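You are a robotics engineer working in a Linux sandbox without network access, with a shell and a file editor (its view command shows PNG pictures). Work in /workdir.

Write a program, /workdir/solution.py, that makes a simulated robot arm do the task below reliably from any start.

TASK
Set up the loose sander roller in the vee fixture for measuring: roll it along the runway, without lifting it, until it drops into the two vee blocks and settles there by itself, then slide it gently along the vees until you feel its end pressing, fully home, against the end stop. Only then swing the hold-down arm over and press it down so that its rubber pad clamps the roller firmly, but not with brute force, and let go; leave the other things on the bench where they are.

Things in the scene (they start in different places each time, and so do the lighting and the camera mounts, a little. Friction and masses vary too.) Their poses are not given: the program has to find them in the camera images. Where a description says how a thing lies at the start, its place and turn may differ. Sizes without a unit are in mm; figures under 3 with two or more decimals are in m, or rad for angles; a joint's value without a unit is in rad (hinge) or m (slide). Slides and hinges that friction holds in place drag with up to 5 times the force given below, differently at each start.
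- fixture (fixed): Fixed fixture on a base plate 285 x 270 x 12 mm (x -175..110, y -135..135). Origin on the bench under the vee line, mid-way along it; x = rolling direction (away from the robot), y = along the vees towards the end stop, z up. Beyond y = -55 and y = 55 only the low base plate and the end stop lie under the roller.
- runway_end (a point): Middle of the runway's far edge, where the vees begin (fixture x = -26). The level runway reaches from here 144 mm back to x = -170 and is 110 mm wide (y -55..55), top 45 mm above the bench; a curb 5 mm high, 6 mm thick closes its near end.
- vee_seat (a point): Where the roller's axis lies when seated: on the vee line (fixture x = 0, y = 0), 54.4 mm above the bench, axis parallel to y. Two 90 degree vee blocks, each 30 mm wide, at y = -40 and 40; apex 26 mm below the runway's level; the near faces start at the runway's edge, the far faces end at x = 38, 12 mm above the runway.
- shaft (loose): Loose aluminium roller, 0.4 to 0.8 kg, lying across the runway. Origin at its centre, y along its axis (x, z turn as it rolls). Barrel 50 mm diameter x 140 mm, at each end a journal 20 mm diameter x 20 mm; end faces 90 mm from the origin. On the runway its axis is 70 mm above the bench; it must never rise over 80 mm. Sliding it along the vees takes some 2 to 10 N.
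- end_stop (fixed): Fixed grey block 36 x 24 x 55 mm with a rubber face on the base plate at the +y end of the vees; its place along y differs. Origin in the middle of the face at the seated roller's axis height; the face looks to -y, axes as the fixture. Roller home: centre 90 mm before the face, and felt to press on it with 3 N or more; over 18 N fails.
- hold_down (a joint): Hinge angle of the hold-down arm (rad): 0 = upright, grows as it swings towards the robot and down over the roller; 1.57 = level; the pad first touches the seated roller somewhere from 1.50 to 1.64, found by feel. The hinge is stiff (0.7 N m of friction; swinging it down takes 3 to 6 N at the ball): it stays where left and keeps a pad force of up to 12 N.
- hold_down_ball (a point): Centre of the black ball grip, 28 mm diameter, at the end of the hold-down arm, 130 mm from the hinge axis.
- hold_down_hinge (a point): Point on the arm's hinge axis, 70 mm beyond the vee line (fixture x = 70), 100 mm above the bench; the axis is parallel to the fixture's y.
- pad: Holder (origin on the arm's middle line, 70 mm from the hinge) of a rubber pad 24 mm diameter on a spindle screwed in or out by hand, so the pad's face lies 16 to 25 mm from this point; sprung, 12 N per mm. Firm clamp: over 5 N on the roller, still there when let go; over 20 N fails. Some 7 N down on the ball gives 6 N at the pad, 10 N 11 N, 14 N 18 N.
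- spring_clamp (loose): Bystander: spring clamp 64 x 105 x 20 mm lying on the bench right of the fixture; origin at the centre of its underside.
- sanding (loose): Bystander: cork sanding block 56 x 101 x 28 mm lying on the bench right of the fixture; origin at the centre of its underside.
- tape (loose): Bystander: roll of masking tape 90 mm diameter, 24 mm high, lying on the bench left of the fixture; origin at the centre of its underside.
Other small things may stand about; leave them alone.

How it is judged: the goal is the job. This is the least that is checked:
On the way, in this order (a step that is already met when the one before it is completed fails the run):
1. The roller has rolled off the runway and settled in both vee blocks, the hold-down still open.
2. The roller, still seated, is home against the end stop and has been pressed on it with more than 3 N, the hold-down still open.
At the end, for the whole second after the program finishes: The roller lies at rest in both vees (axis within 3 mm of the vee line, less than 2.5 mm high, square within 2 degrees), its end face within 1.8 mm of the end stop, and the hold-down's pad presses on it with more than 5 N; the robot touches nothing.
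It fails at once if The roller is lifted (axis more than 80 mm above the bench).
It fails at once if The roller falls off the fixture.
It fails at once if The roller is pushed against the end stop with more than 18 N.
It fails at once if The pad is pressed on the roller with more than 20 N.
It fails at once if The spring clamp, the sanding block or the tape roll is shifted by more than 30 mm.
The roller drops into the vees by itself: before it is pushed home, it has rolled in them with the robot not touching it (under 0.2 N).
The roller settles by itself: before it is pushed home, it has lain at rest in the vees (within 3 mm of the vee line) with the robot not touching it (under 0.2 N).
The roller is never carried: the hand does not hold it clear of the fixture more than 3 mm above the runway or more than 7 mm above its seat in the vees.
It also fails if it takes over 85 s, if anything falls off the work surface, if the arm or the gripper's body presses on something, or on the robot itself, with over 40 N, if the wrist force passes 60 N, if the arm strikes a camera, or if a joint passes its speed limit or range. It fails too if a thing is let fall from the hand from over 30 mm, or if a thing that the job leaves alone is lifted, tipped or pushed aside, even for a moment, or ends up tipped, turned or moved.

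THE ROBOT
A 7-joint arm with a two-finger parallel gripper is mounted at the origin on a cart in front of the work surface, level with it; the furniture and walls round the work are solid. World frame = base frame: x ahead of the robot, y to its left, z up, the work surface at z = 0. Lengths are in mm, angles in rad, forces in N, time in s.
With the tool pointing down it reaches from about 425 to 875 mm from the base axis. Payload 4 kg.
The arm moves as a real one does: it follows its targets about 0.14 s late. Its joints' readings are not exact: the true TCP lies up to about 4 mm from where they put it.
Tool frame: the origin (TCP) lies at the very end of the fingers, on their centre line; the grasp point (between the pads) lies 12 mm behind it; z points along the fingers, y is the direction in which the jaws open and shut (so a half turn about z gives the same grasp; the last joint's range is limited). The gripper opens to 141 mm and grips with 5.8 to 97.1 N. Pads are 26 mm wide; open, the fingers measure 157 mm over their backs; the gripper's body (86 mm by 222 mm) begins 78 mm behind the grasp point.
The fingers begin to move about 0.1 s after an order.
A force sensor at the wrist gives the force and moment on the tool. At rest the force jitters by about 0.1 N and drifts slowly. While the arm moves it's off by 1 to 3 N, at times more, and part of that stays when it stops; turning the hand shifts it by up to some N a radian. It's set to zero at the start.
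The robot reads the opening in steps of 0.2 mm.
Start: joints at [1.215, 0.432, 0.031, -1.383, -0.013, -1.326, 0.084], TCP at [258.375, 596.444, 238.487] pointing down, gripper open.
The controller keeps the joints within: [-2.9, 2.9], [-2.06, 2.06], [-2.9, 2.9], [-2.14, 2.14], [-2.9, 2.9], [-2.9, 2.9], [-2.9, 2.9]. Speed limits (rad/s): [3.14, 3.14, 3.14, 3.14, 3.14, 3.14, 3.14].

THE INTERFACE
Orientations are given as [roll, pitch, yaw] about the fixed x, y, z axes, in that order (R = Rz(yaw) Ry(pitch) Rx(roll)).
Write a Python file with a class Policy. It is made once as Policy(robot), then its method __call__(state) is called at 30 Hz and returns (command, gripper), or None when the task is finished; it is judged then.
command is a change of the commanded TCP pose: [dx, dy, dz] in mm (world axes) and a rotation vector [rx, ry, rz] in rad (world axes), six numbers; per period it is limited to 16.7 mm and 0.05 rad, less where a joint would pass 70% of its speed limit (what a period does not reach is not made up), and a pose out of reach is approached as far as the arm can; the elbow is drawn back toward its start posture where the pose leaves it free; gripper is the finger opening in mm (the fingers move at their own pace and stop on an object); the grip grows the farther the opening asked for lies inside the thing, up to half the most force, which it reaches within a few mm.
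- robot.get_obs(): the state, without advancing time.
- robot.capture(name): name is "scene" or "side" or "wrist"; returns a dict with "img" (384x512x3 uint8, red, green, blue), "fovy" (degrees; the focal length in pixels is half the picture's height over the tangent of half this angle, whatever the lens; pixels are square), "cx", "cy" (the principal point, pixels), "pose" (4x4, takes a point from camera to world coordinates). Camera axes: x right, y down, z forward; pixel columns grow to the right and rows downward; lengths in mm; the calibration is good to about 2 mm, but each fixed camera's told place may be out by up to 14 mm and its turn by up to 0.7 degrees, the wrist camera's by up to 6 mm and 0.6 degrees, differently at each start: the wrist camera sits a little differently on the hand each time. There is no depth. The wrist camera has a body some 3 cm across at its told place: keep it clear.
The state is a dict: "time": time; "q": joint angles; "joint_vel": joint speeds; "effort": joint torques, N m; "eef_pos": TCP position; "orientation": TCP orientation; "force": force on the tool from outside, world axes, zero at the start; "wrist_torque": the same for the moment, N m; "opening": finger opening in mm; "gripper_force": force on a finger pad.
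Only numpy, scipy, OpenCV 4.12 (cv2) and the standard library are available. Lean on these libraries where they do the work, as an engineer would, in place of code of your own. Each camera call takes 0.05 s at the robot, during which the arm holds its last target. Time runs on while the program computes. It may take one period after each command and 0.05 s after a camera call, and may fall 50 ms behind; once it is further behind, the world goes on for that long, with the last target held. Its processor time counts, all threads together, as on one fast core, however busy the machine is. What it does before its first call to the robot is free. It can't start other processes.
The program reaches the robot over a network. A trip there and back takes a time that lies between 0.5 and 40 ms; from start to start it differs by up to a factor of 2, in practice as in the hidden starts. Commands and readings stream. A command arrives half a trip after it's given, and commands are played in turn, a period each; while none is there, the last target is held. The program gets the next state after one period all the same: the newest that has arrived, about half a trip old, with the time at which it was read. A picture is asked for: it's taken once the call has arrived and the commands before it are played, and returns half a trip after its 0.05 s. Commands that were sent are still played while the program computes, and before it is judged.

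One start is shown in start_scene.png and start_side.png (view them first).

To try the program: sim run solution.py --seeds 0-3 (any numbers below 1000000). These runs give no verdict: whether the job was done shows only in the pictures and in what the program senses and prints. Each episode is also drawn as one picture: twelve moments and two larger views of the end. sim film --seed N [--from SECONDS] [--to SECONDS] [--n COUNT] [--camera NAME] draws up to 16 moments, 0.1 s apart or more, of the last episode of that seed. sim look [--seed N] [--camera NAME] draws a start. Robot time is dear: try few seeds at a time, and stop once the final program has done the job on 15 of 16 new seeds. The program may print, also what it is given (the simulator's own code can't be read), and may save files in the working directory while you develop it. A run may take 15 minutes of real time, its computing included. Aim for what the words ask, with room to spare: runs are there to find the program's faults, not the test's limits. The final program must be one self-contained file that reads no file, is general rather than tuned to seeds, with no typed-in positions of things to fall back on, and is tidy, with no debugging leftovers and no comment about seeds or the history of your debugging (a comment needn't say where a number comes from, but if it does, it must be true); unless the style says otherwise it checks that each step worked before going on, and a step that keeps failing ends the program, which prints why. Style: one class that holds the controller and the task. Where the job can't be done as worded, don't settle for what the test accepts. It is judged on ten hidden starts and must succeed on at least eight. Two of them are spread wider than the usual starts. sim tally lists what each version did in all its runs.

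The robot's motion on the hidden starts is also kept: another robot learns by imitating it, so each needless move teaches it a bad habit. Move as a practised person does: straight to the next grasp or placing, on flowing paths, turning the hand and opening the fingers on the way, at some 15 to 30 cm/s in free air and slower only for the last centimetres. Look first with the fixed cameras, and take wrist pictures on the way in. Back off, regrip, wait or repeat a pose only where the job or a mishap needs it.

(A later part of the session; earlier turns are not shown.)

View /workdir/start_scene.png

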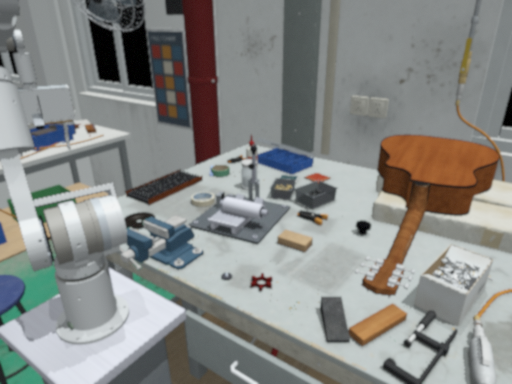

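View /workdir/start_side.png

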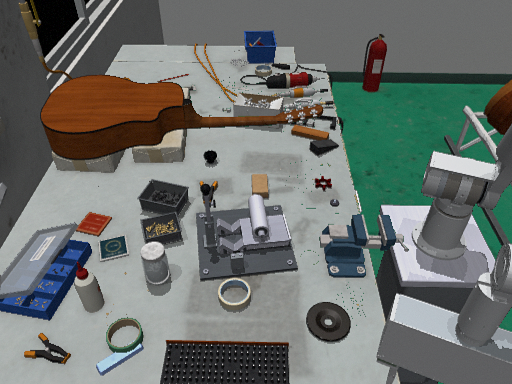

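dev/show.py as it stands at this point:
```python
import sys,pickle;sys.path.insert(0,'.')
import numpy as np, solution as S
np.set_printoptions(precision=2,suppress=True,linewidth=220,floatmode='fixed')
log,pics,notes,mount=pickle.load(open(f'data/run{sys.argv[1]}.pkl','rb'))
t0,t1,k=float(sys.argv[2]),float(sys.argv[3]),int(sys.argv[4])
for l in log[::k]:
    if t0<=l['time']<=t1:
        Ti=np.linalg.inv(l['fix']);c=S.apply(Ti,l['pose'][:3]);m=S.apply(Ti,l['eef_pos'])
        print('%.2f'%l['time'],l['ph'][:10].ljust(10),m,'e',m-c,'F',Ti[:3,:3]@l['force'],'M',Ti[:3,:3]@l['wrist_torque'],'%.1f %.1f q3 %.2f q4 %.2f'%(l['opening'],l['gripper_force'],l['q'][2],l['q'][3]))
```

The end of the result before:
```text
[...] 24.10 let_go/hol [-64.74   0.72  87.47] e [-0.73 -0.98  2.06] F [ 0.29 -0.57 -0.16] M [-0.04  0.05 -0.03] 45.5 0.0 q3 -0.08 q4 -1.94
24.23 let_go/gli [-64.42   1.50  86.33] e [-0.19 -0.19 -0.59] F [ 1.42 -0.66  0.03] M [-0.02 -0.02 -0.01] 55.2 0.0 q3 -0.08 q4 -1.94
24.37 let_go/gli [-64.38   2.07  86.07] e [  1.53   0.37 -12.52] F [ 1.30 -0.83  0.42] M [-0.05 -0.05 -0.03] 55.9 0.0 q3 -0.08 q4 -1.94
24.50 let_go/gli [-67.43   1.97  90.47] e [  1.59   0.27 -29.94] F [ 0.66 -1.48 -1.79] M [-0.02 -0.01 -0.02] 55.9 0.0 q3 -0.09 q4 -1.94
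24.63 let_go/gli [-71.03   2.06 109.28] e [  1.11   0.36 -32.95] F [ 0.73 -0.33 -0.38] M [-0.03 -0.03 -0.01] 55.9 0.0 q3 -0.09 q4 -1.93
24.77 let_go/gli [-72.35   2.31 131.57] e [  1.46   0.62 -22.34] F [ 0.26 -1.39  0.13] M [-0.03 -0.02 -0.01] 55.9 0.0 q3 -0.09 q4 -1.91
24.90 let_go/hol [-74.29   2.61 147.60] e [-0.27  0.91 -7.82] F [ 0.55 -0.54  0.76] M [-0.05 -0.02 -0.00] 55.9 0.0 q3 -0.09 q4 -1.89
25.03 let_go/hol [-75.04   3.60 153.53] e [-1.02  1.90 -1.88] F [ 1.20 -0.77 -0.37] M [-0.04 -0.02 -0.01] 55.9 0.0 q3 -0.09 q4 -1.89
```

```bash
cd /workdir; sim film --seed 0 --from 3.9 --to 6.9 --n 16 --camera side; sim film --seed 0 --from 3.9 --to 6.9 --n 16 --camera wrist
```

View /workdir/pics/film_6_0.png

```text
picture: /workdir/pics/part_0_0.png
picture: /workdir/pics/part_1_0.png
```

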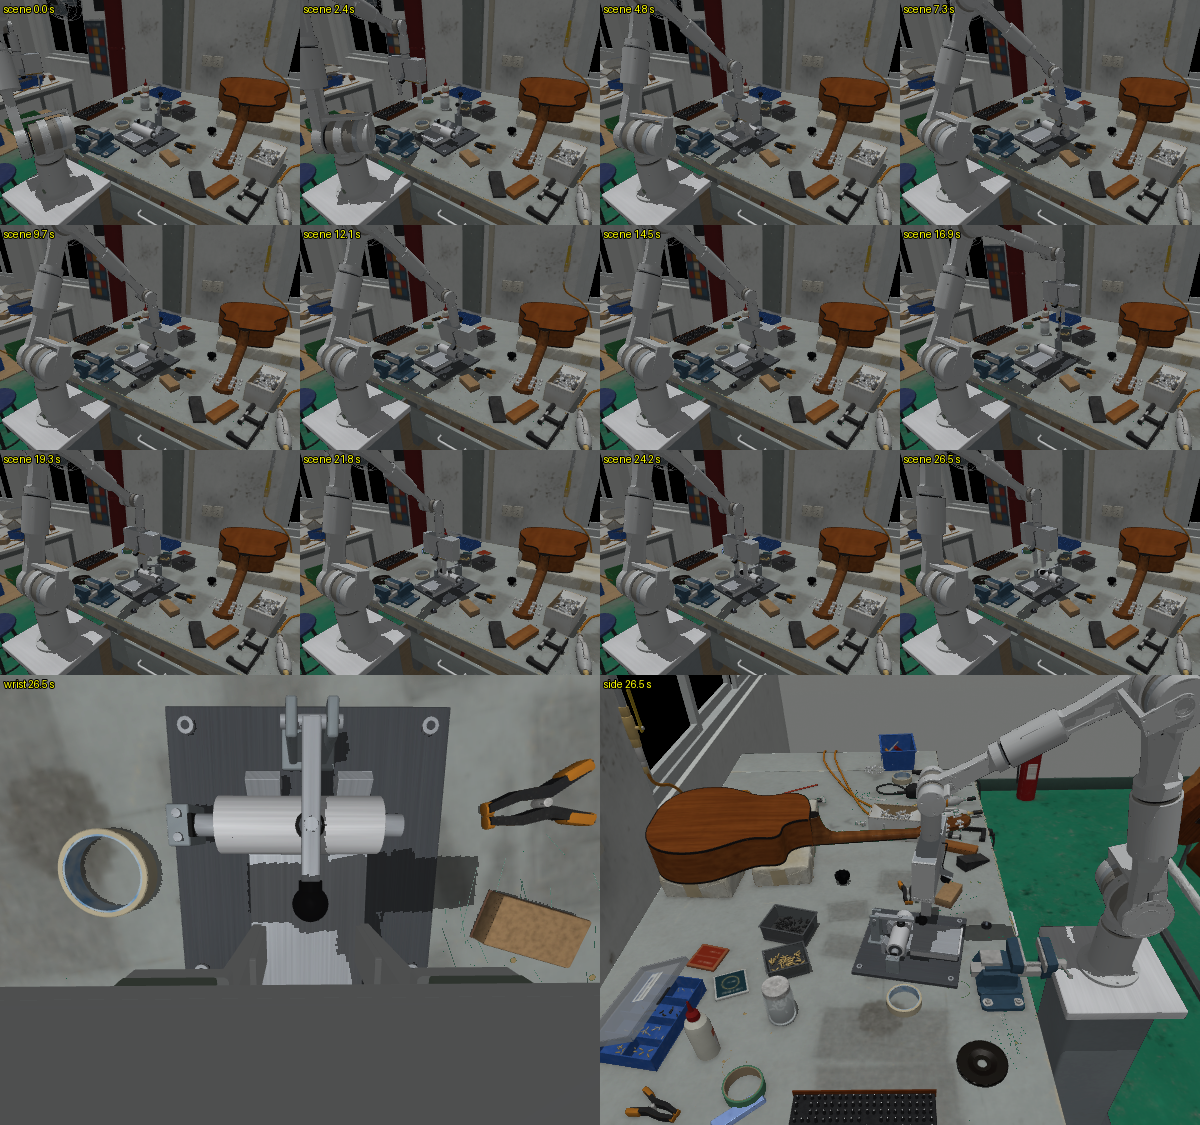

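View /workdir/pics/part_1_0.png

```bash
cd /workdir; python3 dev/show.py 0 4.0 5.6 1; python3 dev/show.py 0 16.7 17.6 1;  python3 dev/show.py 0 23.8 24.3 1
```

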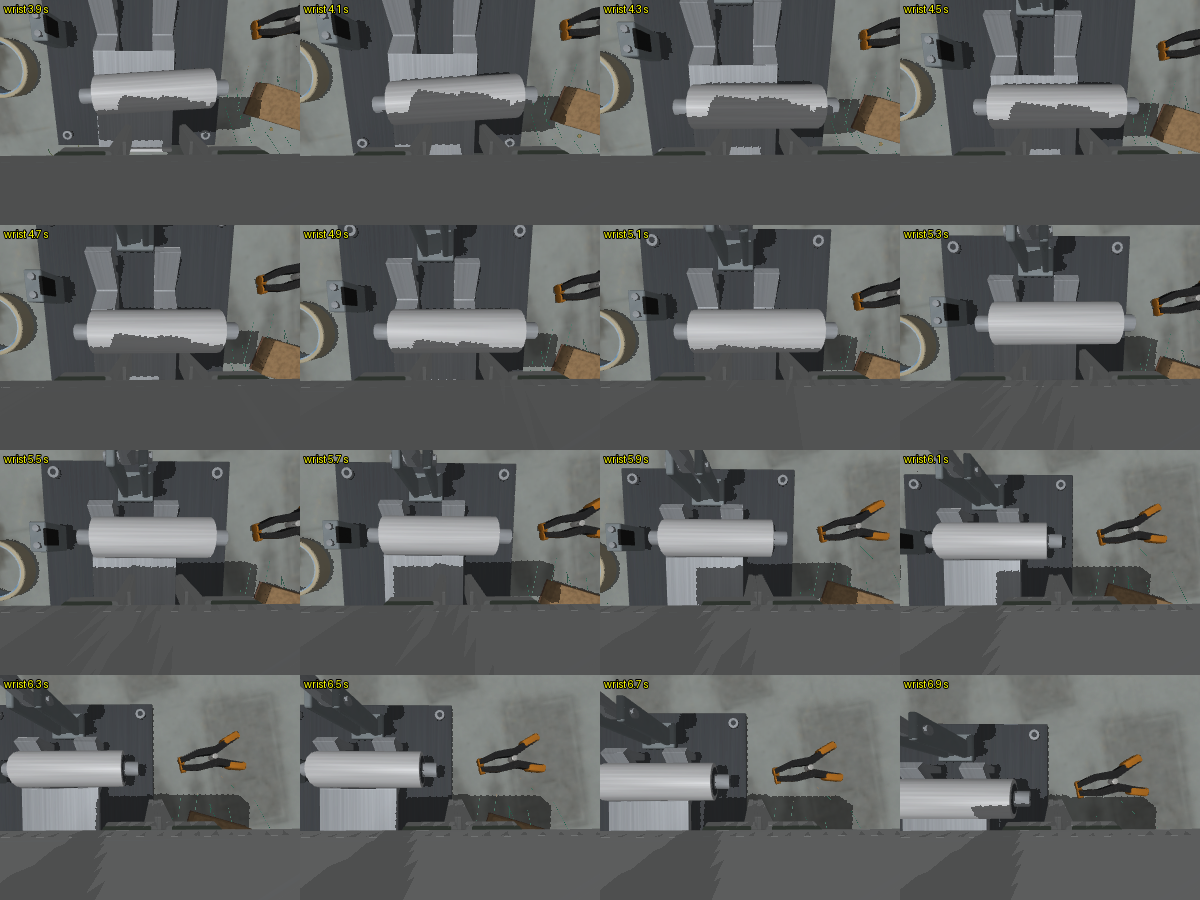

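```text
4.02 roll/glide [-130.29  -28.26   67.99] e [-14.29  -2.06   9.93] F [-0.17 -0.04 -0.44] M [-0.04  0.02 -0.00] 59.9 0.0 q3 -0.45 q4 -2.04
4.05 roll/glide [-128.61  -28.08   65.18] e [-14.55  -1.88   7.18] F [ 0.60 -0.75 -0.79] M [-0.03  0.02 -0.01] 59.9 0.0 q3 -0.44 q4 -2.03
4.08 roll/glide [-126.40  -27.86   62.93] e [-14.16  -1.66   4.93] F [ 1.14 -1.44 -0.73] M [-0.04 -0.03 -0.02] 59.9 0.0 q3 -0.44 q4 -2.03
4.12 roll/glide [-123.85  -27.64   61.26] e [-13.43  -1.44   3.26] F [ 1.51 -1.41 -0.66] M [-0.05 -0.05 -0.01] 59.9 0.0 q3 -0.44 q4 -2.03
4.15 roll/glide [-121.12  -27.45   60.13] e [-12.52  -1.25   2.13] F [ 1.11 -1.02 -0.87] M [-0.02 -0.02 -0.02] 59.9 0.0 q3 -0.44 q4 -2.03
4.18 roll/glide [-118.48  -27.31   59.42] e [-11.70  -1.11   1.42] F [ 2.60 -1.64  0.79] M [0.13 0.24 0.20] 59.9 1.8 q3 -0.43 q4 -2.02
4.22 roll/glide [-116.96  -26.99   58.94] e [-11.99  -0.79   0.94] F [-0.04 -0.62  0.78] M [0.07 0.19 0.09] 59.9 0.3 q3 -0.43 q4 -2.02
4.25 roll/glide [-115.00  -26.83   58.59] e [-11.85  -0.63   0.59] F [ 0.16 -0.94  0.91] M [0.06 0.17 0.03] 59.9 0.5 q3 -0.43 q4 -2.02
4.28 roll/glide [-112.97  -26.68   58.40] e [-11.64  -0.48   0.40] F [-0.98 -0.70  0.50] M [-0.02  0.24 -0.02] 59.9 0.2 q3 -0.43 q4 -2.02
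4.32 roll/glide [-110.90  -26.59   58.32] e [-11.40  -0.39   0.32] F [-0.61 -0.71  0.79] M [-0.05  0.26 -0.07] 59.9 0.6 q3 -0.43 q4 -2.02
4.35 roll/glide [-108.81  -26.60   58.28] e [-11.13  -0.40   0.28] F [-0.33 -1.48  0.28] M [-0.06  0.27 -0.01] 59.9 0.6 q3 -0.43 q4 -2.01
4.38 roll/glide [-106.73  -26.58   58.26] e [-10.87  -0.38   0.26] F [-1.39 -0.67  0.85] M [-0.06  0.26  0.00] 59.9 0.6 q3 -0.43 q4 -2.01
4.42 roll/glide [-104.76  -26.54   58.25] e [-10.72  -0.34   0.25] F [-1.06 -0.63  1.05] M [-0.05  0.26 -0.01] 59.9 0.6 q3 -0.43 q4 -2.01
4.45 roll/glide [-102.84  -26.41   58.20] e [-10.62  -0.21   0.20] F [-0.05 -0.40  0.48] M [-0.03  0.24 -0.00] 59.9 0.6 q3 -0.43 q4 -2.01
4.48 roll/glide [-100.92  -26.33   58.18] e [-10.52  -0.13   0.18] F [-0.58 -0.36  0.86] M [-0.01  0.27  0.02] 59.9 0.6 q3 -0.43 q4 -2.01
4.52 roll/glide [-99.01 -26.31  58.15] e [-10.43  -0.11   0.15] F [-0.34 -0.79  0.73] M [-0.02  0.27  0.01] 59.9 0.6 q3 -0.43 q4 -2.01
4.55 roll/glide [-97.14 -26.27  58.12] e [-10.38  -0.07   0.12] F [-0.00 -0.02  0.53] M [-0.01  0.26  0.01] 59.9 0.6 q3 -0.43 q4 -2.00
4.58 roll/glide [-95.28 -26.21  58.10] e [-10.33  -0.01   0.10] F [-0.15 -0.84  0.82] M [-0.02  0.28  0.01] 59.9 0.6 q3 -0.43 q4 -2.00
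4.62 roll/glide [-93.40 -26.19  58.07] e [-10.28   0.01   0.07] F [-0.59 -1.03  0.93] M [-0.02  0.29  0.01] 59.9 0.6 q3 -0.43 q4 -2.00
4.65 roll/glide [-91.53 -26.18  58.07] e [-10.23   0.02   0.07] F [-0.03 -0.81  0.59] M [-0.03  0.27  0.00] 59.9 0.6 q3 -0.43 q4 -2.00
4.68 roll/glide [-89.67 -26.17  58.03] e [-10.19   0.03   0.03] F [-0.35 -1.78  1.15] M [-0.02  0.24  0.01] 59.9 0.5 q3 -0.42 q4 -2.00
4.72 roll/glide [-87.77 -26.17  58.03] e [-10.10   0.03   0.03] F [-0.07 -1.10  0.83] M [-0.00  0.20  0.01] 59.9 0.4 q3 -0.42 q4 -2.00
4.75 roll/glide [-85.81 -26.18  58.06] e [-9.96  0.02  0.06] F [ 0.14 -1.55  0.73] M [-0.02  0.19  0.01] 59.9 0.3 q3 -0.42 q4 -1.99
4.78 roll/glide [-83.86 -26.14  58.05] e [-9.83  0.06  0.05] F [ 0.16 -1.22  0.01] M [-0.01  0.14  0.02] 59.9 0.2 q3 -0.42 q4 -1.99
4.82 roll/glide [-81.91 -26.13  58.07] e [-9.71  0.07  0.07] F [ 0.84 -0.91 -0.23] M [-0.03  0.10  0.01] 59.9 0.1 q3 -0.42 q4 -1.99
4.85 roll/glide [-79.99 -26.13  58.08] e [-9.61  0.07  0.08] F [ 1.11 -1.34 -0.38] M [-0.02  0.07 -0.01] 59.9 0.0 q3 -0.42 q4 -1.99
4.88 roll/glide [-78.12 -26.13  58.10] e [-9.56  0.07  0.10] F [ 1.23 -1.08  0.26] M [-0.01  0.07 -0.01] 59.9 0.0 q3 -0.42 q4 -1.99
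4.92 roll/glide [-76.36 -26.13  58.07] e [-9.61  0.07  0.07] F [ 1.23 -0.59  0.12] M [-0.03  0.08 -0.01] 59.9 0.0 q3 -0.42 q4 -1.99
4.95 roll/glide [-74.60 -26.12  58.06] e [-9.67  0.08  0.06] F [ 1.03 -0.59 -0.22] M [-0.04  0.08 -0.01] 59.9 0.0 q3 -0.42 q4 -1.99
4.98 roll/glide [-72.85 -26.16  58.06] e [-9.74  0.04  0.06] F [ 1.39 -0.91  0.26] M [-0.03  0.08 -0.00] 59.9 0.0 q3 -0.42 q4 -1.98
5.02 roll/glide [-71.09 -26.17  58.02] e [-9.81  0.03  0.02] F [ 1.15 -1.06 -0.24] M [-0.03  0.09 -0.01] 59.9 0.0 q3 -0.42 q4 -1.98
5.05 roll/glide [-69.31 -26.16  58.00] e [-9.74  0.04 -0.00] F [ 0.94 -1.01 -0.15] M [-0.02  0.09 -0.01] 59.9 0.0 q3 -0.42 q4 -1.98
5.08 roll/glide [-67.55 -26.18  57.99] e [-8.94  0.02 -0.01] F [ 0.81 -0.85 -0.61] M [-0.02  0.12 -0.01] 59.9 0.0 q3 -0.42 q4 -1.98
5.12 roll/glide [-65.76 -26.17  58.00] e [-7.76  0.03  0.00] F [ 0.19 -0.93 -0.34] M [-0.04  0.11 -0.02] 59.9 0.0 q3 -0.42 q4 -1.98
5.15 roll/hold  [-63.99 -26.21  57.99] e [-5.99 -0.01 -0.01] F [-0.28 -1.42 -0.49] M [-0.02  0.14 -0.01] 59.9 0.1 q3 -0.42 q4 -1.98
5.18 roll/hold  [-62.37 -26.16  57.98] e [-4.37  0.04 -0.02] F [ 0.70 -1.80 -0.22] M [-0.05  0.12 -0.01] 59.9 0.0 q3 -0.42 q4 -1.98
5.22 roll/hold  [-60.89 -26.21  58.00] e [-2.89 -0.01  0.00] F [ 1.73 -1.25  0.23] M [-0.03  0.08 -0.02] 59.9 0.0 q3 -0.41 q4 -1.98
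5.25 roll/hold  [-59.74 -26.20  58.02] e [-1.74  0.00  0.02] F [ 1.38 -1.66  0.09] M [-0.04  0.08 -0.02] 59.9 0.0 q3 -0.41 q4 -1.97
5.28 go_round/g [-59.00 -26.20  58.04] e [-0.88  0.51 -0.30] F [ 1.48 -0.96 -0.21] M [-0.04  0.10 -0.02] 59.9 0.0 q3 -0.41 q4 -1.97
5.32 go_round/g [-58.57 -26.23  58.04] e [-0.25  1.30 -0.86] F [ 1.26 -0.72 -0.55] M [-0.02  0.09 -0.01] 59.9 0.0 q3 -0.41 q4 -1.97
5.35 go_round/g [-58.38 -26.19  58.00] e [ 0.32  2.92 -1.98] F [ 1.03 -0.45  0.03] M [-0.02  0.11 -0.02] 59.9 0.0 q3 -0.41 q4 -1.97
5.38 go_round/g [-58.30 -26.18  57.98] e [ 0.94  5.19 -3.54] F [ 0.99 -0.38 -0.07] M [-0.01  0.12 -0.02] 59.9 0.0 q3 -0.41 q4 -1.97
5.42 go_round/g [-58.25 -26.26  57.99] e [ 1.68  8.01 -5.50] F [ 0.78 -0.47 -0.38] M [-0.03  0.12 -0.02] 59.7 0.0 q3 -0.41 q4 -1.97
5.45 go_round/g [-58.31 -26.41  57.94] e [ 2.41 11.13 -7.77] F [ 0.73 -0.76 -0.02] M [-0.02  0.12 -0.02] 57.6 0.0 q3 -0.41 q4 -1.97
5.48 go_round/g [-58.26 -26.64  57.99] e [ 3.19 14.26 -9.87] F [ 0.94 -0.91 -0.24] M [-0.03  0.11 -0.01] 54.3 0.0 q3 -0.41 q4 -1.97
5.52 go_round/g [-58.60 -26.80  58.26] e [  3.35  17.71 -11.38] F [ 1.28 -0.92 -0.63] M [-0.01  0.05 -0.00] 50.3 0.0 q3 -0.41 q4 -1.97
5.55 go_round/g [-59.33 -27.18  59.18] e [  2.88  21.19 -11.88] F [ 0.68 -0.32  0.08] M [-0.01  0.14 -0.02] 45.8 0.0 q3 -0.41 q4 -1.97
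5.58 go_round/g [-59.89 -28.22  60.63] e [  2.40  24.17 -11.57] F [ 0.49  2.30 -0.33] M [0.28 0.13 0.01] 41.1 0.0 q3 -0.41 q4 -1.97
16.70 take_ball/ [ 90.05  -0.12 216.72] e [ 0.21 -0.78  0.25] F [ 0.45 -0.52 -0.12] M [-0.04 -0.01 -0.01] 46.3 0.0 q3 -0.08 q4 -1.39
16.73 take_ball/ [ 90.14   0.36 216.64] e [ 0.31 -0.30  0.16] F [ 0.77 -0.33 -0.04] M [-0.04 -0.03 -0.01] 41.8 0.0 q3 -0.08 q4 -1.39
16.77 take_ball/ [ 90.23   0.75 216.57] e [0.39 0.09 0.10] F [ 0.63 -0.78 -0.32] M [-0.03 -0.03 -0.01] 37.1 0.0 q3 -0.08 q4 -1.39
16.80 take_ball/ [ 90.30   1.22 216.53] e [0.46 0.56 0.05] F [ 1.10 -0.64 -0.20] M [-0.03 -0.02 -0.03] 32.6 0.0 q3 -0.08 q4 -1.39
16.83 take_ball/ [ 90.36   1.50 216.45] e [ 0.52  0.84 -0.03] F [ 1.11  0.21 -0.56] M [-0.34 -0.01 -0.02] 29.3 1.7 q3 -0.07 q4 -1.39
16.87 take_ball/ [ 90.33   0.69 216.48] e [0.49 0.03 0.00] F [ 1.35 -3.01 -0.81] M [-0.59 -0.06 -0.01] 27.6 2.8 q3 -0.07 q4 -1.39
16.90 take_ball/ [ 90.34   0.57 216.43] e [ 0.50 -0.09 -0.04] F [1.15 1.73 1.18] M [0.59 0.04 0.01] 26.9 23.2 q3 -0.07 q4 -1.39
16.93 take_ball/ [ 90.34   0.64 216.44] e [ 0.50 -0.02 -0.04] F [ 1.34 -1.17  1.82] M [-0.08 -0.02 -0.01] 26.9 32.5 q3 -0.07 q4 -1.39
16.97 take_ball/ [ 90.32   0.65 216.39] e [ 0.48 -0.01 -0.09] F [ 1.02 -1.68  2.15] M [-0.20 -0.03 -0.02] 26.9 34.6 q3 -0.07 q4 -1.39
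17.00 take_ball/ [ 90.31   0.61 216.43] e [ 0.47 -0.05 -0.04] F [ 1.09 -1.10  3.11] M [-0.08 -0.02 -0.01] 26.9 35.0 q3 -0.07 q4 -1.39
17.03 take_ball/ [ 90.32   0.61 216.40] e [ 0.49 -0.05 -0.08] F [ 1.03 -0.93  4.13] M [-0.03 -0.02 -0.00] 26.9 35.1 q3 -0.07 q4 -1.39
17.07 clamp      [ 90.31   0.66 216.37] e [ 0.78 -0.01 -0.30] F [ 1.08 -1.04  4.50] M [-0.04 -0.03 -0.01] 26.9 35.2 q3 -0.07 q4 -1.39
17.10 clamp      [ 90.31   0.63 216.41] e [ 1.41 -0.04 -0.52] F [ 1.14 -0.68  5.39] M [-0.03 -0.03  0.01] 26.9 35.2 q3 -0.06 q4 -1.39
17.13 clamp      [ 90.31   0.64 216.38] e [ 2.37 -0.04 -0.88] F [ 1.03 -0.84  5.48] M [-0.05 -0.00  0.01] 26.9 35.2 q3 -0.06 q4 -1.39
17.17 clamp      [ 90.30   0.64 216.38] e [ 3.66 -0.05 -1.22] F [ 1.04 -1.04  4.04] M [-0.07 -0.01  0.00] 26.9 35.2 q3 -0.06 q4 -1.39
17.20 clamp      [ 90.30   0.65 216.39] e [ 5.30 -0.04 -1.54] F [ 1.34 -1.10  3.74] M [-0.07 -0.06 -0.02] 26.9 35.2 q3 -0.06 q4 -1.39
17.23 clamp      [ 90.32   0.63 216.41] e [ 7.29 -0.06 -1.85] F [ 1.28 -1.18  3.23] M [-0.08 -0.05 -0.02] 26.9 35.2 q3 -0.06 q4 -1.39
17.27 clamp      [ 90.36   0.63 216.46] e [ 9.64 -0.06 -2.09] F [ 3.16 -1.08  0.88] M [-0.06 -0.51 -0.03] 26.9 35.2 q3 -0.06 q4 -1.39
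17.30 clamp      [ 90.33   0.64 216.46] e [12.26 -0.06 -2.28] F [ 6.75 -0.85 -1.74] M [-0.07 -1.31  0.01] 26.9 35.2 q3 -0.06 q4 -1.39
17.33 clamp      [ 90.06   0.59 216.52] e [15.00 -0.12 -2.33] F [10.00 -0.43 -3.36] M [-0.01 -1.85  0.03] 26.9 35.2 q3 -0.06 q4 -1.40
17.37 clamp      [ 88.75   0.62 216.71] e [17.03 -0.11 -2.15] F [ 9.34 -1.01 -3.88] M [-0.11 -1.79  0.02] 26.9 35.2 q3 -0.06 q4 -1.40
17.40 clamp      [ 86.96   0.64 216.96] e [18.59 -0.10 -1.81] F [ 8.71 -0.60 -3.83] M [-0.05 -1.80  0.03] 26.9 35.2 q3 -0.06 q4 -1.41
17.43 clamp      [ 84.93   0.61 217.18] e [19.90 -0.15 -1.40] F [ 9.19 -0.39 -4.34] M [ 0.02 -1.89  0.04] 26.9 35.2 q3 -0.06 q4 -1.41
17.47 clamp      [ 82.63   0.60 217.40] e [20.94 -0.18 -0.89] F [10.00 -0.38 -4.12] M [-0.02 -1.98  0.04] 26.9 35.2 q3 -0.06 q4 -1.42
17.50 clamp      [ 80.05   0.59 217.62] e [21.69 -0.23 -0.31] F [ 9.75 -0.06 -3.89] M [-0.04 -2.04  0.04] 26.9 35.2 q3 -0.06 q4 -1.43
17.53 clamp      [ 77.26   0.61 217.75] e [22.22 -0.25  0.30] F [10.09 -0.05 -5.01] M [-0.14 -2.12  0.03] 26.9 35.2 q3 -0.06 q4 -1.43
17.57 clamp      [ 74.35   0.58 217.86] e [22.62 -0.32  0.97] F [ 9.55  0.70 -4.40] M [-0.14 -2.13  0.01] 26.9 35.2 q3 -0.06 q4 -1.44
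17.60 clamp      [ 71.29   0.59 217.94] e [22.86 -0.34  1.69] F [ 9.68 -0.67 -3.68] M [-0.16 -2.10 -0.03] 26.9 35.2 q3 -0.06 q4 -1.45
23.80 let_go/hol [-60.72   0.16  90.64] e [ 3.30 -1.54  5.23] F [ 0.27 -0.98 12.89] M [-0.08 -0.08 -0.01] 26.9 35.2 q3 -0.08 q4 -1.94
23.83 let_go/hol [-60.71   0.15  90.65] e [ 3.30 -1.55  5.24] F [ 0.27 -1.05 12.86] M [-0.07 -0.08  0.01] 26.9 35.2 q3 -0.08 q4 -1.94
23.87 let_go/hol [-60.72   0.13  90.63] e [ 3.30 -1.56  5.21] F [ 0.13 -0.89 12.82] M [-0.08 -0.09  0.01] 26.9 35.2 q3 -0.08 q4 -1.94
23.90 let_go/hol [-60.73   0.15  90.61] e [ 3.29 -1.55  5.20] F [ 0.27 -0.90 12.86] M [-0.06 -0.07 -0.01] 26.9 35.2 q3 -0.08 q4 -1.94
23.93 let_go/hol [-60.70   0.19  90.63] e [ 3.32 -1.50  5.22] F [ 0.83 -0.84 11.21] M [-0.08 -0.07 -0.01] 27.1 21.2 q3 -0.08 q4 -1.94
23.97 let_go/hol [-60.71   0.35  89.98] e [ 3.31 -1.34  4.56] F [ 2.24 -0.94  0.07] M [-0.02 -0.12 -0.02] 29.3 0.0 q3 -0.08 q4 -1.94
24.00 let_go/hol [-61.81   0.53  88.96] e [ 2.21 -1.17  3.55] F [ 0.74 -0.79 -0.96] M [-0.00 -0.02 -0.01] 32.6 0.0 q3 -0.08 q4 -1.94
24.03 let_go/hol [-63.05   0.53  88.44] e [ 0.97 -1.16  3.03] F [ 0.67 -0.67 -0.30] M [-0.02 -0.03 -0.03] 36.6 0.0 q3 -0.08 q4 -1.94
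24.07 let_go/hol [-64.37   0.51  88.00] e [-0.35 -1.18  2.59] F [ 0.07 -0.55 -0.75] M [-0.06  0.03 -0.02] 41.1 0.0 q3 -0.08 q4 -1.94
24.10 let_go/hol [-64.74   0.72  87.47] e [-0.73 -0.98  2.06] F [ 0.29 -0.57 -0.16] M [-0.04  0.05 -0.03] 45.5 0.0 q3 -0.08 q4 -1.94
24.13 let_go/hol [-64.68   0.90  87.09] e [-0.66 -0.80  1.67] F [ 1.10 -0.63 -0.14] M [-0.02 -0.02 -0.02] 50.3 0.0 q3 -0.08 q4 -1.94
24.17 let_go/hol [-64.55   1.10  86.83] e [-0.53 -0.59  1.42] F [ 1.07 -0.70  0.10] M [-0.02 -0.03 -0.02] 53.1 0.0 q3 -0.08 q4 -1.94
24.20 let_go/gli [-64.48   1.34  86.57] e [-0.37 -0.36  0.56] F [ 1.23 -0.80  0.11] M [-0.04 -0.04 -0.02] 54.5 0.0 q3 -0.08 q4 -1.94
24.23 let_go/gli [-64.42   1.50  86.33] e [-0.19 -0.19 -0.59] F [ 1.42 -0.66  0.03] M [-0.02 -0.02 -0.01] 55.2 0.0 q3 -0.08 q4 -1.94
24.27 let_go/gli [-64.41   1.71  86.11] e [ 0.08  0.01 -2.61] F [ 1.39 -0.73  0.09] M [-0.03 -0.04 -0.01] 55.7 0.0 q3 -0.08 q4 -1.94
24.30 let_go/gli [-64.43   1.88  86.00] e [ 0.43  0.19 -5.27] F [ 1.36 -0.89 -0.23] M [-0.03 -0.05 -0.00] 55.9 0.0 q3 -0.08 q4 -1.94
```

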